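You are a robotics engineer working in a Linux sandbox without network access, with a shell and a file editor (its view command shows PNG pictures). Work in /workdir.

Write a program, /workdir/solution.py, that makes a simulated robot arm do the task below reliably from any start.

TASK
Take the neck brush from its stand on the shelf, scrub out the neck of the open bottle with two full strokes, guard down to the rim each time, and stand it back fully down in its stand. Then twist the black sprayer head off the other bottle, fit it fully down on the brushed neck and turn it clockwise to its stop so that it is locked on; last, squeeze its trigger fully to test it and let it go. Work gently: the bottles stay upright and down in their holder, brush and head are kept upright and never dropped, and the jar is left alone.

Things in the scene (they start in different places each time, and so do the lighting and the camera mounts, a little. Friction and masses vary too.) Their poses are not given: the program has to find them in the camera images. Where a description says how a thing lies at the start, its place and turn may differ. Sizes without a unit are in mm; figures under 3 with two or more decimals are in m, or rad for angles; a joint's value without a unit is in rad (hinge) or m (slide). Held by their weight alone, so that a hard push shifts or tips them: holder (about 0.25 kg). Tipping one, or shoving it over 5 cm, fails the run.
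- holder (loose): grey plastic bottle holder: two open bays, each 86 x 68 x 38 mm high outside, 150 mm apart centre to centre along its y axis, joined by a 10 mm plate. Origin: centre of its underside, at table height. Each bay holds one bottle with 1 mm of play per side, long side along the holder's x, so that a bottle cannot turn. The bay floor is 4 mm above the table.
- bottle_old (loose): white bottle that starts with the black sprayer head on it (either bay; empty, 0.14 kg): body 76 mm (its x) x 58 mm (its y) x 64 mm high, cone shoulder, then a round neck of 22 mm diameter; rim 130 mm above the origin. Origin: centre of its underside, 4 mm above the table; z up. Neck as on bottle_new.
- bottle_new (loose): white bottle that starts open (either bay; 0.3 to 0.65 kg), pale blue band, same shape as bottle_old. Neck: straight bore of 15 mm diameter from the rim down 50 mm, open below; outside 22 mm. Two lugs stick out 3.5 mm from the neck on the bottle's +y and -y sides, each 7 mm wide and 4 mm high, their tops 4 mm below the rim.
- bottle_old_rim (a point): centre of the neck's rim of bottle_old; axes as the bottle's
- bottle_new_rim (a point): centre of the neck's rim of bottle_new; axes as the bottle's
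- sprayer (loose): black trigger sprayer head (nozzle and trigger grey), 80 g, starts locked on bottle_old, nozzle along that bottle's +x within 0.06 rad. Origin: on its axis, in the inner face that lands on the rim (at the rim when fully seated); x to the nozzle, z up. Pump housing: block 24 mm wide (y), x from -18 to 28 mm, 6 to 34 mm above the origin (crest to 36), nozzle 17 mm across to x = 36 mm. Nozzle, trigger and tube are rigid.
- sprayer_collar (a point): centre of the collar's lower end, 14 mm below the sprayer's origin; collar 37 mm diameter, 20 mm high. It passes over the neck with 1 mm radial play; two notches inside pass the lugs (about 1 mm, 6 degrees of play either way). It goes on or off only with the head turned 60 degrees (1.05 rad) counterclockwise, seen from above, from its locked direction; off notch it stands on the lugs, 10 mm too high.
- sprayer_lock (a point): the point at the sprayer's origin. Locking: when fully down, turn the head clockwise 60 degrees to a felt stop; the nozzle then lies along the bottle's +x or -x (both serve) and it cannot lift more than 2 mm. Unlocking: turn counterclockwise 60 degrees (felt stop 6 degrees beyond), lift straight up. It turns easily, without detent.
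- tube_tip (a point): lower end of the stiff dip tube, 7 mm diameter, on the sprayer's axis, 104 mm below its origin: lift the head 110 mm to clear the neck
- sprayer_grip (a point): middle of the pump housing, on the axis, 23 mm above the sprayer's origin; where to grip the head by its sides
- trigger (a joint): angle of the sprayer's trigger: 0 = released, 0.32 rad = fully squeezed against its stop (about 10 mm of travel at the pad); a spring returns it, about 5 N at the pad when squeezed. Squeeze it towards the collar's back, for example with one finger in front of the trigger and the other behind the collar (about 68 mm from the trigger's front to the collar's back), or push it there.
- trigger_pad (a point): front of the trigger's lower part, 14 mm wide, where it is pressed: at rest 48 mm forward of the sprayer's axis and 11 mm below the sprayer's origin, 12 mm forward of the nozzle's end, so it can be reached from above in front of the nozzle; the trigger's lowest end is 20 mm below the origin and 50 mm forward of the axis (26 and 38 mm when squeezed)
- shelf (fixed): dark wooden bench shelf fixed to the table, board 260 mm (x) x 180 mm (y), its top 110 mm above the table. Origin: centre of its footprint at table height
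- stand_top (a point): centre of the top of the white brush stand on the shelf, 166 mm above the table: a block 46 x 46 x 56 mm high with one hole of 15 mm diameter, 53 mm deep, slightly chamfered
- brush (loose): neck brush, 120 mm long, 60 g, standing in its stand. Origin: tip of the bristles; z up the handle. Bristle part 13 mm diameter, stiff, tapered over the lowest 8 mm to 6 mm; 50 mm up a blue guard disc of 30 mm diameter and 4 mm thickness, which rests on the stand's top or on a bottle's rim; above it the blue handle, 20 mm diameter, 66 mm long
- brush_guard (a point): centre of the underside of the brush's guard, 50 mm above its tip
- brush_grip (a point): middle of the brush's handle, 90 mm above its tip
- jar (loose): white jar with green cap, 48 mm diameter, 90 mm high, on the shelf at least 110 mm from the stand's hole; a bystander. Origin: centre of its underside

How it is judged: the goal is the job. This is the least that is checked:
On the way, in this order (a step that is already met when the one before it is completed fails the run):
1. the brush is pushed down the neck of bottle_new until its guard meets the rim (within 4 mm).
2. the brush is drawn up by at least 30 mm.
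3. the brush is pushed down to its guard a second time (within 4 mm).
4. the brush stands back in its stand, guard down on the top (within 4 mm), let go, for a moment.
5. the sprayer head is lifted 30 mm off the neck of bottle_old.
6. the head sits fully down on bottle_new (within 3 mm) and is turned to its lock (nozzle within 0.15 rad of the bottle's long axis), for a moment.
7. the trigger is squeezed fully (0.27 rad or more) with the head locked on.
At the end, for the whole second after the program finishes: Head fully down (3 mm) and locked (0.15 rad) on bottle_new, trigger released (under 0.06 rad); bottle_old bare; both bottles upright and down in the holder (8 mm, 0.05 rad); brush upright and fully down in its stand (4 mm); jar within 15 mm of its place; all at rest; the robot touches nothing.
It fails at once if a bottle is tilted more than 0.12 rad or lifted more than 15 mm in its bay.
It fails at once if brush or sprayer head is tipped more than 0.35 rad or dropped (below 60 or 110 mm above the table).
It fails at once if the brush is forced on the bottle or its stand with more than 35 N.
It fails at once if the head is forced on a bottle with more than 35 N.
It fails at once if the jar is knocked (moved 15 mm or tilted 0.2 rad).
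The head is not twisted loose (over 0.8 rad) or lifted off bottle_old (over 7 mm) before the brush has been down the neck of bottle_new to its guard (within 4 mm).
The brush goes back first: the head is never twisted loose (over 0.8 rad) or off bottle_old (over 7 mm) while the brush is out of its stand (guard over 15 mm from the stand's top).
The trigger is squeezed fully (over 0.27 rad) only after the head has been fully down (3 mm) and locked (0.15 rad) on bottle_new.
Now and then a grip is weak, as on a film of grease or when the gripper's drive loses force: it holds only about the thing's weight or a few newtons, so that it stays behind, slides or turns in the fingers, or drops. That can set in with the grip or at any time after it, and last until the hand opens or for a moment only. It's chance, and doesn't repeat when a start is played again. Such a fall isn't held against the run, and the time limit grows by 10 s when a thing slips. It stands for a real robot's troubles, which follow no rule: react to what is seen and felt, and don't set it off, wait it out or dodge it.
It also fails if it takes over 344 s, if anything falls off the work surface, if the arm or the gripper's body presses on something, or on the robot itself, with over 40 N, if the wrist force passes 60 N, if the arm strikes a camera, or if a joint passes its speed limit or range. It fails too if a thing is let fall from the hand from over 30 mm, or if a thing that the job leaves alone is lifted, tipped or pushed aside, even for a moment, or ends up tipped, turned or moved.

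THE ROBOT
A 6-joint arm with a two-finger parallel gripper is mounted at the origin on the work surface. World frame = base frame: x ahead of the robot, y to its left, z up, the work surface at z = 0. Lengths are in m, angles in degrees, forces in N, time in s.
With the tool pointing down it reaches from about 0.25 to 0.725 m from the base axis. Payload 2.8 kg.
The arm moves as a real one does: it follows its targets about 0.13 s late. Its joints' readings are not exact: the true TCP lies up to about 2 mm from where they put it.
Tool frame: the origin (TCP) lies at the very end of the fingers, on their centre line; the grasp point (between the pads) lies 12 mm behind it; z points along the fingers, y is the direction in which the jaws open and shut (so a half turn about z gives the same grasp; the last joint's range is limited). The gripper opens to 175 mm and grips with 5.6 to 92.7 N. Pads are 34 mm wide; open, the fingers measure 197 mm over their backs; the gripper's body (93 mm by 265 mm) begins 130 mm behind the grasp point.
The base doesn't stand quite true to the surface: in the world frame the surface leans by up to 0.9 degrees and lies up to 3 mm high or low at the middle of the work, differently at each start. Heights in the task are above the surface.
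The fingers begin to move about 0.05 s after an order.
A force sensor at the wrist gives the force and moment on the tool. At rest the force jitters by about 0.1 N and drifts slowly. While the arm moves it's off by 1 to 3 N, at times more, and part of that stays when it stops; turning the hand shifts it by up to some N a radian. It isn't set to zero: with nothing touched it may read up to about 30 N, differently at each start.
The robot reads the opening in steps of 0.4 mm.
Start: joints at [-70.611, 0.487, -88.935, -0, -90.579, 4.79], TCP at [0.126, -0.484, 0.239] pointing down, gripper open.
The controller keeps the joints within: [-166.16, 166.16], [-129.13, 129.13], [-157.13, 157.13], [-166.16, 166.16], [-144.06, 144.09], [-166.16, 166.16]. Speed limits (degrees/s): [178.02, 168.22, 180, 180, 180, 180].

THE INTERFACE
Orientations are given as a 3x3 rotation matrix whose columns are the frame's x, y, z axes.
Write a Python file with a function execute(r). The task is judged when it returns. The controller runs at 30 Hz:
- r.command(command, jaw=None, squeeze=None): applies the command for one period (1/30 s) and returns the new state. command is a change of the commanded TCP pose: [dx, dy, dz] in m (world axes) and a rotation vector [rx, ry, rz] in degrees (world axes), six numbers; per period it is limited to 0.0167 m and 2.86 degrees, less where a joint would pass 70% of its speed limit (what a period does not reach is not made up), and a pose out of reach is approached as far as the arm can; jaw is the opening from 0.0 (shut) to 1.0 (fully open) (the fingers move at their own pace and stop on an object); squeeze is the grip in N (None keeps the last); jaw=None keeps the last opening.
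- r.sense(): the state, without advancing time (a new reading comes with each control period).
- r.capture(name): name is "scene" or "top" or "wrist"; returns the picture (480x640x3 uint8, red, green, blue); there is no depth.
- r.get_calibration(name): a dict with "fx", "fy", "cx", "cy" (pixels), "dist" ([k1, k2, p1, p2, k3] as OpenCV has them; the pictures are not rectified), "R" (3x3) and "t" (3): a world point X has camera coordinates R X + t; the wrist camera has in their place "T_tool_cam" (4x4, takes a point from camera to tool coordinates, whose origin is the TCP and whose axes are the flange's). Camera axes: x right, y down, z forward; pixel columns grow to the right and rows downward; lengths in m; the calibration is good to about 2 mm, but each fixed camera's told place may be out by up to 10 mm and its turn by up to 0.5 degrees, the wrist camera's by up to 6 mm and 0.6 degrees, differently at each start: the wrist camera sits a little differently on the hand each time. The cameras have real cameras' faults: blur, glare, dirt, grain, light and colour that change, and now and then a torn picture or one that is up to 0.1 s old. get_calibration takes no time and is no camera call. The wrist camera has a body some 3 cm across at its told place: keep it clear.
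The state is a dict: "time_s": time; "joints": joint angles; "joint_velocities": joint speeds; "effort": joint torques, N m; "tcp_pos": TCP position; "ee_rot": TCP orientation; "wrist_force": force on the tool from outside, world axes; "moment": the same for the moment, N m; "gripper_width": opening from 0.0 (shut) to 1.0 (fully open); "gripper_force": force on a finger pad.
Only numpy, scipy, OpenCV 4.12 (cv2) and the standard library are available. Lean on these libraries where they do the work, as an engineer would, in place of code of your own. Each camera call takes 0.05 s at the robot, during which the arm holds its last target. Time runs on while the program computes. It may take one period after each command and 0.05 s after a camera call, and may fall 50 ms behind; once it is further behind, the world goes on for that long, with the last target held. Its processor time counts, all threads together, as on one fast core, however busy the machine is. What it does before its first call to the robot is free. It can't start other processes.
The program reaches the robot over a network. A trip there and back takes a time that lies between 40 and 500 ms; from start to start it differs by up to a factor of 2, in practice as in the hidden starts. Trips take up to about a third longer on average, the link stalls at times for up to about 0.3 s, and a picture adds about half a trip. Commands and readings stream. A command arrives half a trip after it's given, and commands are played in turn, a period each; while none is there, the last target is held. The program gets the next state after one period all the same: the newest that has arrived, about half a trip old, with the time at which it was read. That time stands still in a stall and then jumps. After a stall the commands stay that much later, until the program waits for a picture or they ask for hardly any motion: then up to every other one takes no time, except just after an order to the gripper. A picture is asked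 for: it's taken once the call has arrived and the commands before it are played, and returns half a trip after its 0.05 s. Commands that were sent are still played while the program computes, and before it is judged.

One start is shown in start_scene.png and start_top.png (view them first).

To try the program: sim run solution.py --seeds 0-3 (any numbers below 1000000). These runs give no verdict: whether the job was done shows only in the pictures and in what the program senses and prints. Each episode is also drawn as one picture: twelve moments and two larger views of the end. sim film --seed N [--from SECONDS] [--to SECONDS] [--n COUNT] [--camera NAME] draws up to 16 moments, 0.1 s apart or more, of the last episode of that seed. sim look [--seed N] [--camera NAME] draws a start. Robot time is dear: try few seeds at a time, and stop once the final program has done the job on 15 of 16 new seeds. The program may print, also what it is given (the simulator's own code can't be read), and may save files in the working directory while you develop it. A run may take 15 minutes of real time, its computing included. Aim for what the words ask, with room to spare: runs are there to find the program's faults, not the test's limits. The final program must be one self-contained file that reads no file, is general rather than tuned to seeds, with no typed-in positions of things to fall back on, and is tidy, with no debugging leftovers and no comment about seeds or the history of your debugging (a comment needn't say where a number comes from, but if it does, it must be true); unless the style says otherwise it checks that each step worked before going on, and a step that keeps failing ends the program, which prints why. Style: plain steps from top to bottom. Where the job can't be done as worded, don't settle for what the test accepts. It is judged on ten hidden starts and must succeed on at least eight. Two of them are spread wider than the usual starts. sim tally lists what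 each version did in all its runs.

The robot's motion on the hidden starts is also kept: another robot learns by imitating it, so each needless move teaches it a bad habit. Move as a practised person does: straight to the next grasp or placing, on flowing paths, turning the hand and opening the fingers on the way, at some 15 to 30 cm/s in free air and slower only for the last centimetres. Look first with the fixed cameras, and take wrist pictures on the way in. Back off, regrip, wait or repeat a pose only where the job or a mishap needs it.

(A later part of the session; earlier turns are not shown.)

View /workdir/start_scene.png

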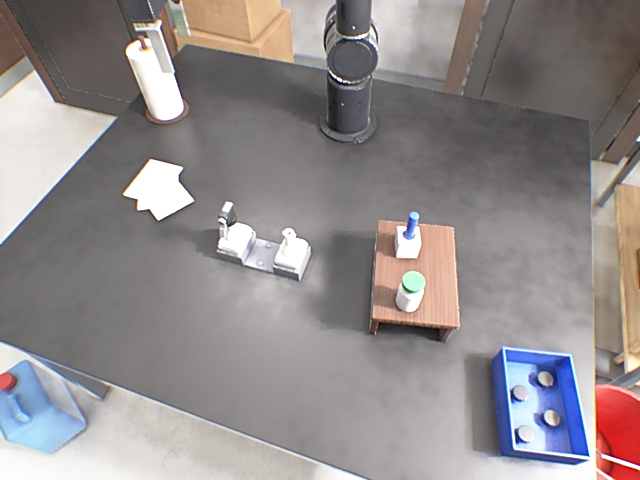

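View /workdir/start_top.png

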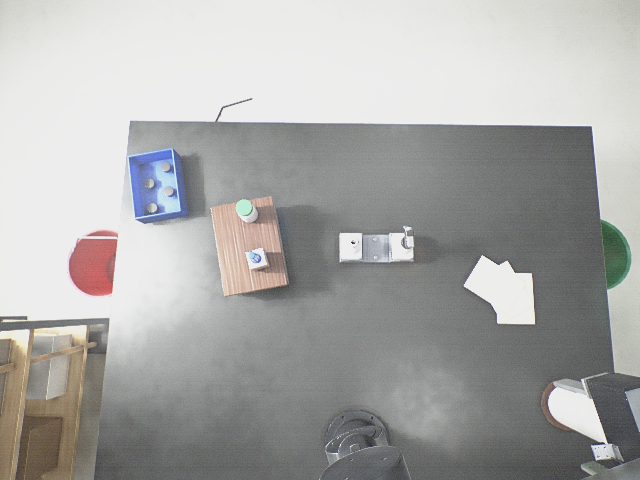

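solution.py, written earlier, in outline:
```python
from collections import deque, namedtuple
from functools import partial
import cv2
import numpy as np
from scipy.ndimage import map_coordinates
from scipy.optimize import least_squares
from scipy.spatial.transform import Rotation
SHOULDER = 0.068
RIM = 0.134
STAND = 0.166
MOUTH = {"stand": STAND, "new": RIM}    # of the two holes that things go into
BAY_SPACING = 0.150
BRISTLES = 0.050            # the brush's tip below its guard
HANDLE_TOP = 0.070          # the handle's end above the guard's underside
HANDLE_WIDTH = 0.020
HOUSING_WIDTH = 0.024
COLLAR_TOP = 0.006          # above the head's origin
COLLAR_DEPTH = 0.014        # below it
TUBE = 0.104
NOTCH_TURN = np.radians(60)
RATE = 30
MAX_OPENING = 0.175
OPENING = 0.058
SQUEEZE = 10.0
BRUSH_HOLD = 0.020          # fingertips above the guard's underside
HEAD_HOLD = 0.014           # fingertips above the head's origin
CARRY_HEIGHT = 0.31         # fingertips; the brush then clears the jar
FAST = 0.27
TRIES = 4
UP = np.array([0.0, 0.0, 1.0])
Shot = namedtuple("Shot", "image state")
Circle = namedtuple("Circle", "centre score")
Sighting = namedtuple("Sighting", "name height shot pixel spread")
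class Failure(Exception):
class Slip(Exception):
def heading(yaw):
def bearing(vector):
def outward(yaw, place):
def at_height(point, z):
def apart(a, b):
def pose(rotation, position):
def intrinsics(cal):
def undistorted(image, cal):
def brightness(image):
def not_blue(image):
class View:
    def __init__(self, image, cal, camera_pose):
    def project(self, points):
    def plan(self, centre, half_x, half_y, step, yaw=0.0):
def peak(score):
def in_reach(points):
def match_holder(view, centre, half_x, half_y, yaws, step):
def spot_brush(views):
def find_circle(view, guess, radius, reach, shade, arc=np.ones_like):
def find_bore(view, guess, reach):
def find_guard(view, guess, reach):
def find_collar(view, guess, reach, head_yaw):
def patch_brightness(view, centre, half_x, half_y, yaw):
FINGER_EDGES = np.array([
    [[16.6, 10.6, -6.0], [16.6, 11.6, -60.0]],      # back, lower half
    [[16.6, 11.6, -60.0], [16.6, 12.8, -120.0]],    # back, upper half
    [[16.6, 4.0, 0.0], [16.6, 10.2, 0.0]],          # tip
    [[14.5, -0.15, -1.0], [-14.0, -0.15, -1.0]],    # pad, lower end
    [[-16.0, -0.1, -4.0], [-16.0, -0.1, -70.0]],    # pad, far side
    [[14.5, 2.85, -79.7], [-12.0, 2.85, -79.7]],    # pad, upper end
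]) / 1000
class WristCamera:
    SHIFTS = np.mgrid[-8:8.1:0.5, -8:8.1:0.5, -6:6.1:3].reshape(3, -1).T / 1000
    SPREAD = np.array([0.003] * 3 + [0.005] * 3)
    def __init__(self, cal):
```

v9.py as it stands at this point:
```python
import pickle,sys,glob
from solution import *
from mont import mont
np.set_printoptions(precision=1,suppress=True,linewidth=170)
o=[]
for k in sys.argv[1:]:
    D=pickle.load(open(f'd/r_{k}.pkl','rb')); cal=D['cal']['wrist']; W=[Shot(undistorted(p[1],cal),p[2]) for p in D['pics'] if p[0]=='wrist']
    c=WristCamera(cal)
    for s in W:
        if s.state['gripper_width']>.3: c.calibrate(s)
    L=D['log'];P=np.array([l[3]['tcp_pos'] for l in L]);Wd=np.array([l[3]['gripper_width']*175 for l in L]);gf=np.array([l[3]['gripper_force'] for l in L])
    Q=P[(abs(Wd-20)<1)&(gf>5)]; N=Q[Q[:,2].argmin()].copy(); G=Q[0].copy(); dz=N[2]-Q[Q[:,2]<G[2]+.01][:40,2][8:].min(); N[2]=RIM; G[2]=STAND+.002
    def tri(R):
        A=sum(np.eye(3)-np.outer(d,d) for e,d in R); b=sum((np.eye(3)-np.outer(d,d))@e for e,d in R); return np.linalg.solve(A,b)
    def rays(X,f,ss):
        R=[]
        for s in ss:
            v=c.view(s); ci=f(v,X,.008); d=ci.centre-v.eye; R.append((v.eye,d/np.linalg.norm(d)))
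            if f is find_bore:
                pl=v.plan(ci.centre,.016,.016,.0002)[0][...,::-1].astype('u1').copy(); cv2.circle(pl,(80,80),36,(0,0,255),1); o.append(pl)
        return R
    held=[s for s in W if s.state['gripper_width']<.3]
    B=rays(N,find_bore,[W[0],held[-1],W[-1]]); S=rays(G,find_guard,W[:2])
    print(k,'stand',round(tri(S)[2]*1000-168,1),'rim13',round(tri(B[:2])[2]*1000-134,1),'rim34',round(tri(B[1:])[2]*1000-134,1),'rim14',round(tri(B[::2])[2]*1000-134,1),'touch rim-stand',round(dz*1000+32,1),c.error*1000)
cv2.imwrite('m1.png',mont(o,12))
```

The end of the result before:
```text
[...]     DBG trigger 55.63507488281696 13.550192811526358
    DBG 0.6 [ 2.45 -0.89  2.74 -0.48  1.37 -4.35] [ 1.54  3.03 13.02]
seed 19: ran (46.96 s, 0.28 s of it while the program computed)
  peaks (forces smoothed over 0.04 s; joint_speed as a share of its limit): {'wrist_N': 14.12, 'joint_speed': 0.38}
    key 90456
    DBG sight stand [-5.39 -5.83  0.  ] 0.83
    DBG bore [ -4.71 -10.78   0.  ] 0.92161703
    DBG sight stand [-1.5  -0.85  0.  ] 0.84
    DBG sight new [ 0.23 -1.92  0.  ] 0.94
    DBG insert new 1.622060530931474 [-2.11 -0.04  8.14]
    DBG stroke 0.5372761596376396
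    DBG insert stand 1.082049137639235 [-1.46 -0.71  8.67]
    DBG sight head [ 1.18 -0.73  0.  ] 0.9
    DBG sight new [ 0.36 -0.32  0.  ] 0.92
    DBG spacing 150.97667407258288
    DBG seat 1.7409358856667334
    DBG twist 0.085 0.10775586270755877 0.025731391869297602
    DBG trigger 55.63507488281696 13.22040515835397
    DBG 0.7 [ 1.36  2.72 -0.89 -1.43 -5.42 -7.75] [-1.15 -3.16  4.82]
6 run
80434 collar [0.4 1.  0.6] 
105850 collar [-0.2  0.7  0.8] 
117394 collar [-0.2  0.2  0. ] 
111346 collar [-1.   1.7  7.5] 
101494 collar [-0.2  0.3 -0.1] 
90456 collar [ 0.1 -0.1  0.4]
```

```bash
cd /workdir; python3 v10.py 105850 117394 111346 101494 90456 | head -6; python3 plot.py 80434 7 37 m1.png; python3 plot.py 111346 16 54 m2.png
```

View /workdir/m1.png

View /workdir/m2.png

```text
105850 -3.1 [-11.3 -10.3 -10.2  -9.8] [-6.3 -6.4 -6.3 -6.4] [ 0.1  0.2  0.5 -0.5 -0.1]
117394 1.1 [0.6 0.6 0.6 0.8] [1.6 1.6 1.7 1.8] [2.4 2.4 2.9 1.9 2.5]
111346 -4.6 [-3.5 -3.5 -3.5 -3.6] [-2.3 -2.3 -2.1 -2.1] [4.8 4.9 5.1 4.4 5. ]
101494 -2.5 [-4.2 -4.1 -3.9 -3.7] [0.7 0.8 0.9 1.3] [6.3 6.6 6.7 5.5 5.9]
90456 -0.3 [-7.7 -7.3 -6.9 -6.6] [-0.5 -0.6 -0.6 -0.7] [2.8 3.  3.1 1.9 2.2]
mean [-1.9 -5.2 -4.9 -4.8 -4.6 -1.4 -1.4 -1.3 -1.2  3.3  3.4  3.6  2.6  3.1]
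```

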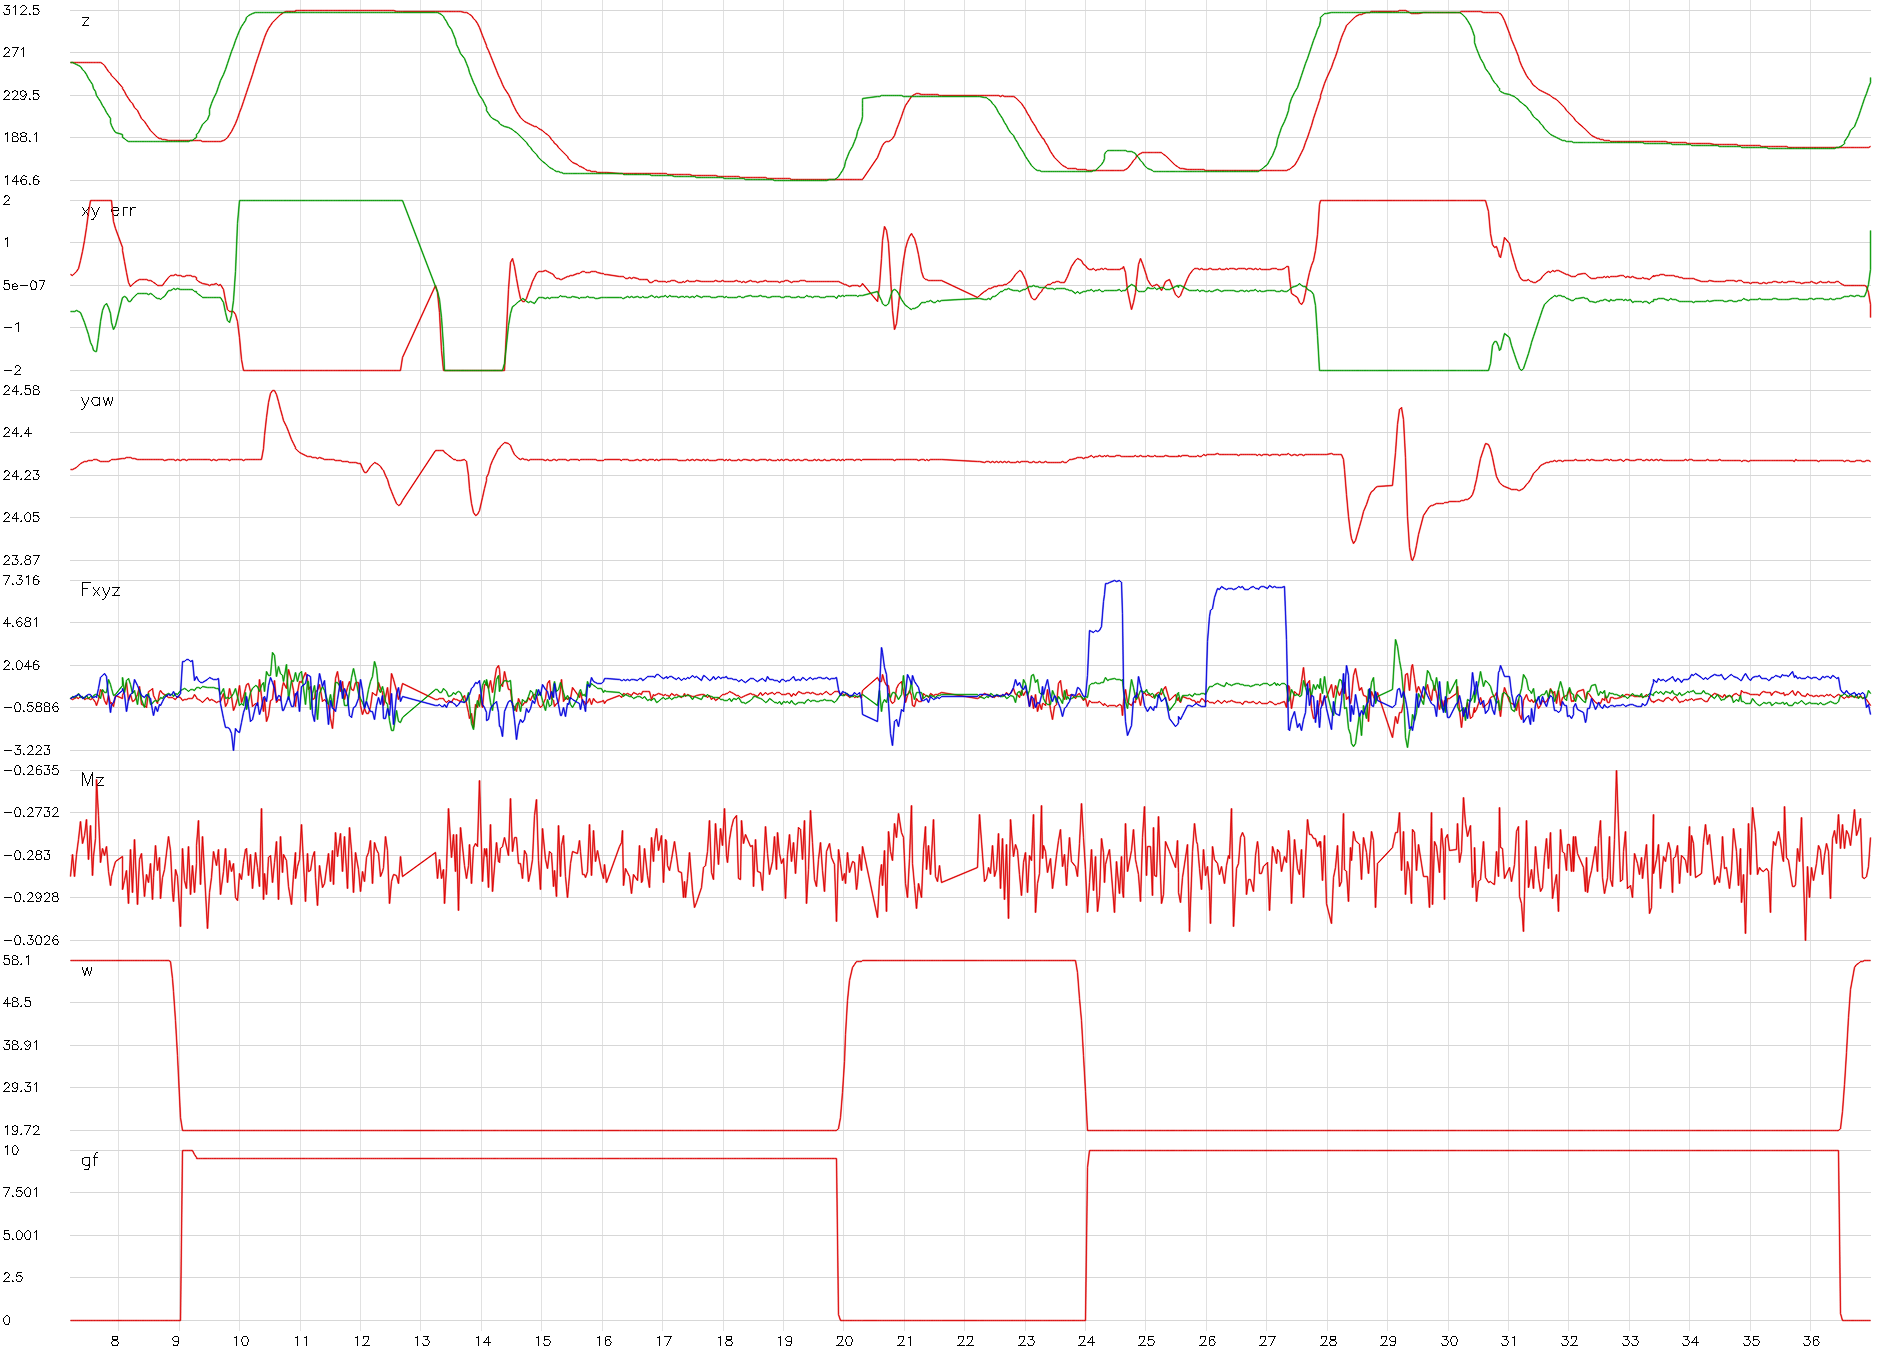

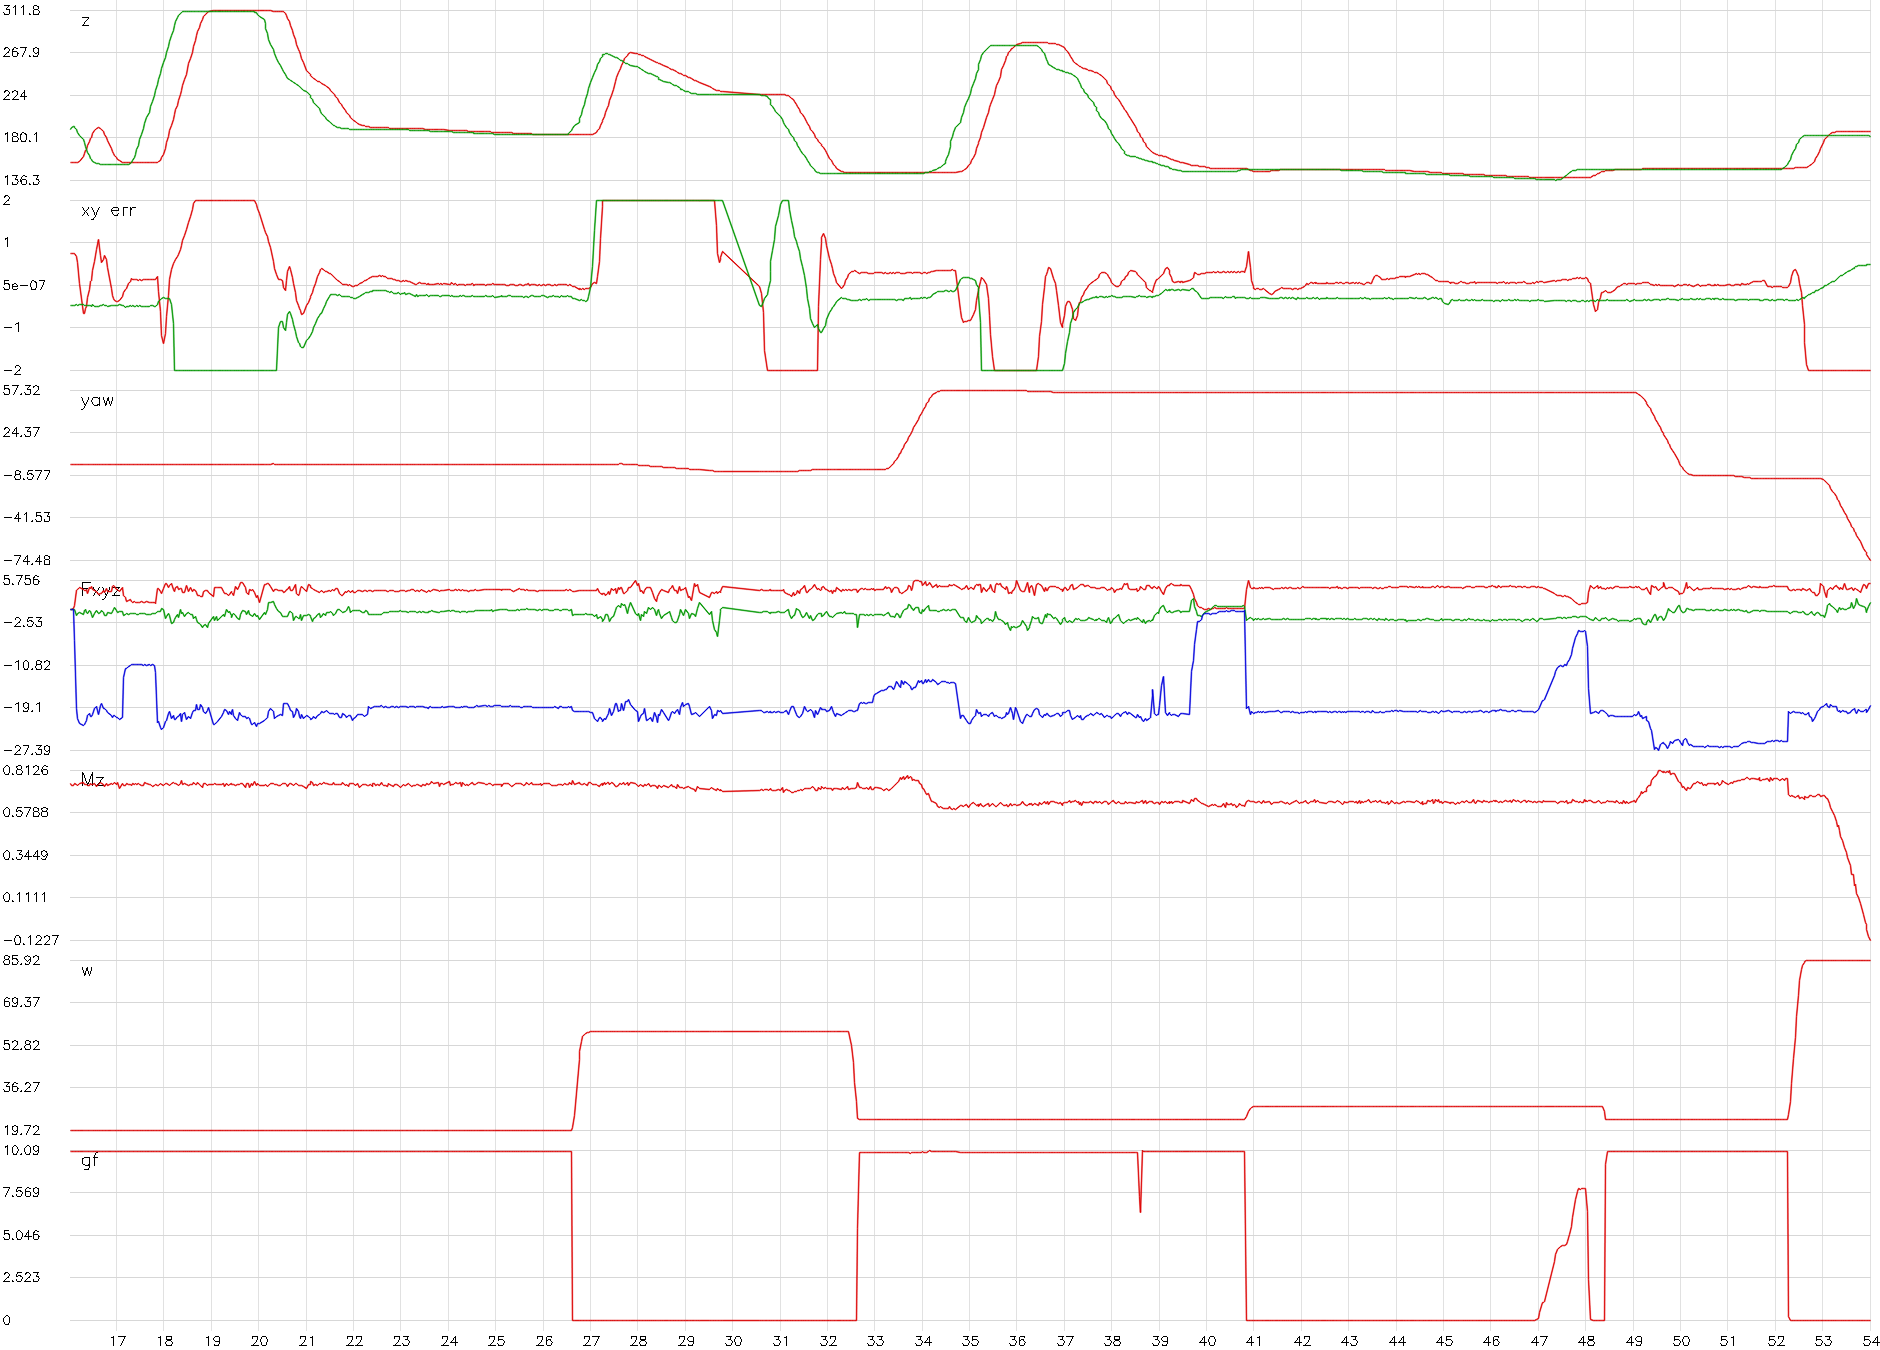

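```bash
cd /workdir; sed -i 's/pl=v.plan(ci.centre,.016,.016,.0002)\[0\]/pl=v.plan(ci.centre,.016,.016,.0001)[0]/; s/(80,80),36/(160,160),72/; s/mont(o,12)/mont(o,6)/' v9.py; python3 v9.py 105850 117394 111346 101494 90456 80434 | cut -c1-60
```

View /workdir/m1.png

```text
105850 stand 0.4 rim13 -11.6 rim34 -6.2 rim14 -8.5 touch rim
117394 stand 2.3 rim13 0.4 rim34 1.7 rim14 1.3 touch rim-sta
111346 stand 4.8 rim13 -3.5 rim34 -2.3 rim14 -2.8 touch rim-
101494 stand 6.1 rim13 -4.4 rim34 0.4 rim14 -20.7 touch rim-
90456 stand 3.0 rim13 -7.6 rim34 -0.6 rim14 -3.1 touch rim-s
80434 stand -2.5 rim13 -1.3 rim34 -0.3 rim14 -1.7 touch rim-
```

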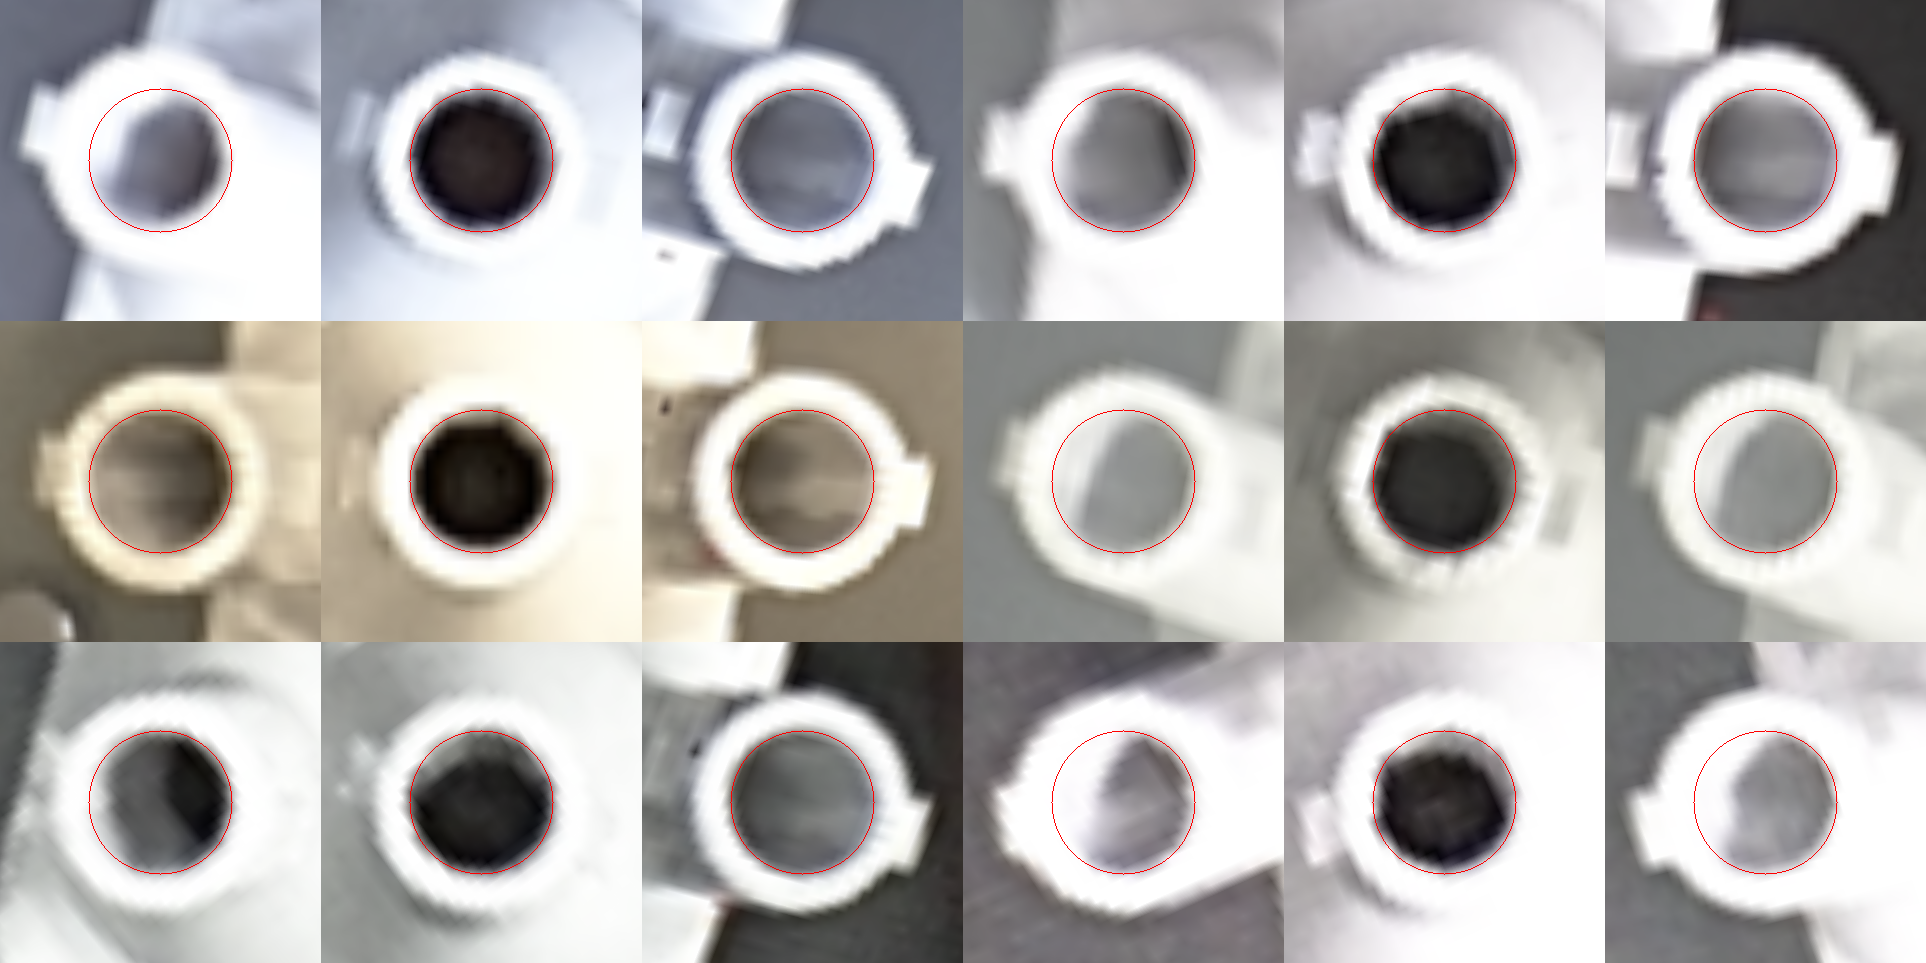

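```bash
cd /workdir; cat > v11.py <<'E'
import pickle,sys,glob,itertools
from solution import *
np.set_printoptions(precision=1,suppress=True,linewidth=190)
data=[]
for k in sys.argv[1:]:
    D=pickle.load(open(f'd/r_{k}.pkl','rb')); cal=D['cal']['wrist']; W=[Shot(undistorted(p[1],cal),p[2]) for p in D['pics'] if p[0]=='wrist']
    c=WristCamera(cal)
    for s in W[:2]: c.calibrate(s)
    L=D['log'];g=lambda k:np.array([l[3][k] for l in L]);P=g('tcp_pos');Wd=g('gripper_width')*175;gf=g('gripper_force');F=g('wrist_force')[:,2]
    m=(abs(Wd-20)<1)&(gf>5); Q=P[m]; N=Q[Q[:,2].argmin()].copy(); G=Q[0].copy()
    held=[s for s in W if s.state['gripper_width']<.3]
    i=np.argmax(m&(P[:,2]<N[2]+.008)&(F-held[-1].state['wrist_force'][2]>3)); j=np.where(m[:i]&~np.roll(m,1)[:i])[0][-1]
    dz=P[i,2]-P[j+6,2]; N[2]=RIM; G[2]=STAND+.002
    data.append((c,N,G,dz,[(s,find_guard(c.view(s),G,.008)) for s in W[:2]],[(s,find_bore(c.view(s),N,.008)) for s in (W[0],held[-1])]))
for gh,wg,wb in itertools.product((.002,.004),(1,.7),(1,.7,.1)):
    e=[];z=[]
    for c,N,G,dz,S,B in data:
        sv=Survey(c,(N+G)/2); sv.expect('stand',G); sv.expect('new',N)
        for (s,ci),w in zip(S,(wg,1)): sv.add('stand',STAND+gh,s,Circle(ci.centre,ci.score*w))
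        for (s,ci),w in zip(B,(wb,1)): sv.add('new',RIM,s,Circle(ci.centre,ci.score*w))
        e.append(dz-(sv.point('new',RIM)-sv.point('stand',STAND))[2]); z.append(sv.table[0])
    e=np.array(e)*1000; print(gh,wg,wb,'mean %.1f sd %.1f max %.1f min %.1f  table %.1f'%(e.mean(),e.std(),e.max(),e.min(),np.mean(z)*1000),e[-5:])
E
python3 v11.py 92820 119161 78372 98053 52820 99276 75757 94639 61695 113129 70832 114174 90688 110755 105850 117394 111346 101494 90456
```

```text
0.002 1 1 mean 0.9 sd 1.7 max 4.9 min -1.4  table 0.3 [-0.6  1.7  1.1  4.9  0.5]
0.002 1 0.7 mean 0.2 sd 1.9 max 4.5 min -2.9  table 0.7 [-2.1  1.6 -0.3  2.9  0.1]
0.002 1 0.1 mean -0.4 sd 2.3 max 5.0 min -4.9  table 1.1 [-3.1  1.5 -2.7  0.4 -0.2]
0.002 0.7 1 mean 0.2 sd 1.6 max 3.8 min -2.3  table -0.1 [-1.   1.4 -0.6  2.3  0.3]
0.002 0.7 0.7 mean -0.3 sd 1.9 max 4.2 min -3.4  table 0.3 [-2.3  1.4 -1.7  0.7  0. ]
0.002 0.7 0.1 mean -0.8 sd 2.3 max 4.7 min -5.2  table 0.7 [-3.1  1.4 -3.4 -0.8 -0.2]
0.004 1 1 mean -0.2 sd 1.6 max 3.2 min -2.3  table -0.5 [-1.2  1.1 -0.4  3.2  0.3]
0.004 1 0.7 mean -0.7 sd 1.9 max 3.2 min -4.4  table -0.2 [-2.6  1.1 -1.7  1.4 -0. ]
0.004 1 0.1 mean -1.2 sd 2.3 max 3.8 min -6.1  table 0.2 [-3.5  1.2 -3.5 -0.4 -0.3]
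0.004 0.7 1 mean -0.4 sd 1.5 max 2.9 min -2.8  table -0.6 [-1.3  1.1 -1.4  1.5  0.2]
0.004 0.7 0.7 mean -0.9 sd 1.9 max 3.4 min -4.3  table -0.2 [-2.5  1.1 -2.4  0.1 -0.1]
0.004 0.7 0.1 mean -1.3 sd 2.3 max 3.9 min -6.0  table 0.1 [-3.3  1.2 -3.9 -1.3 -0.3]
```

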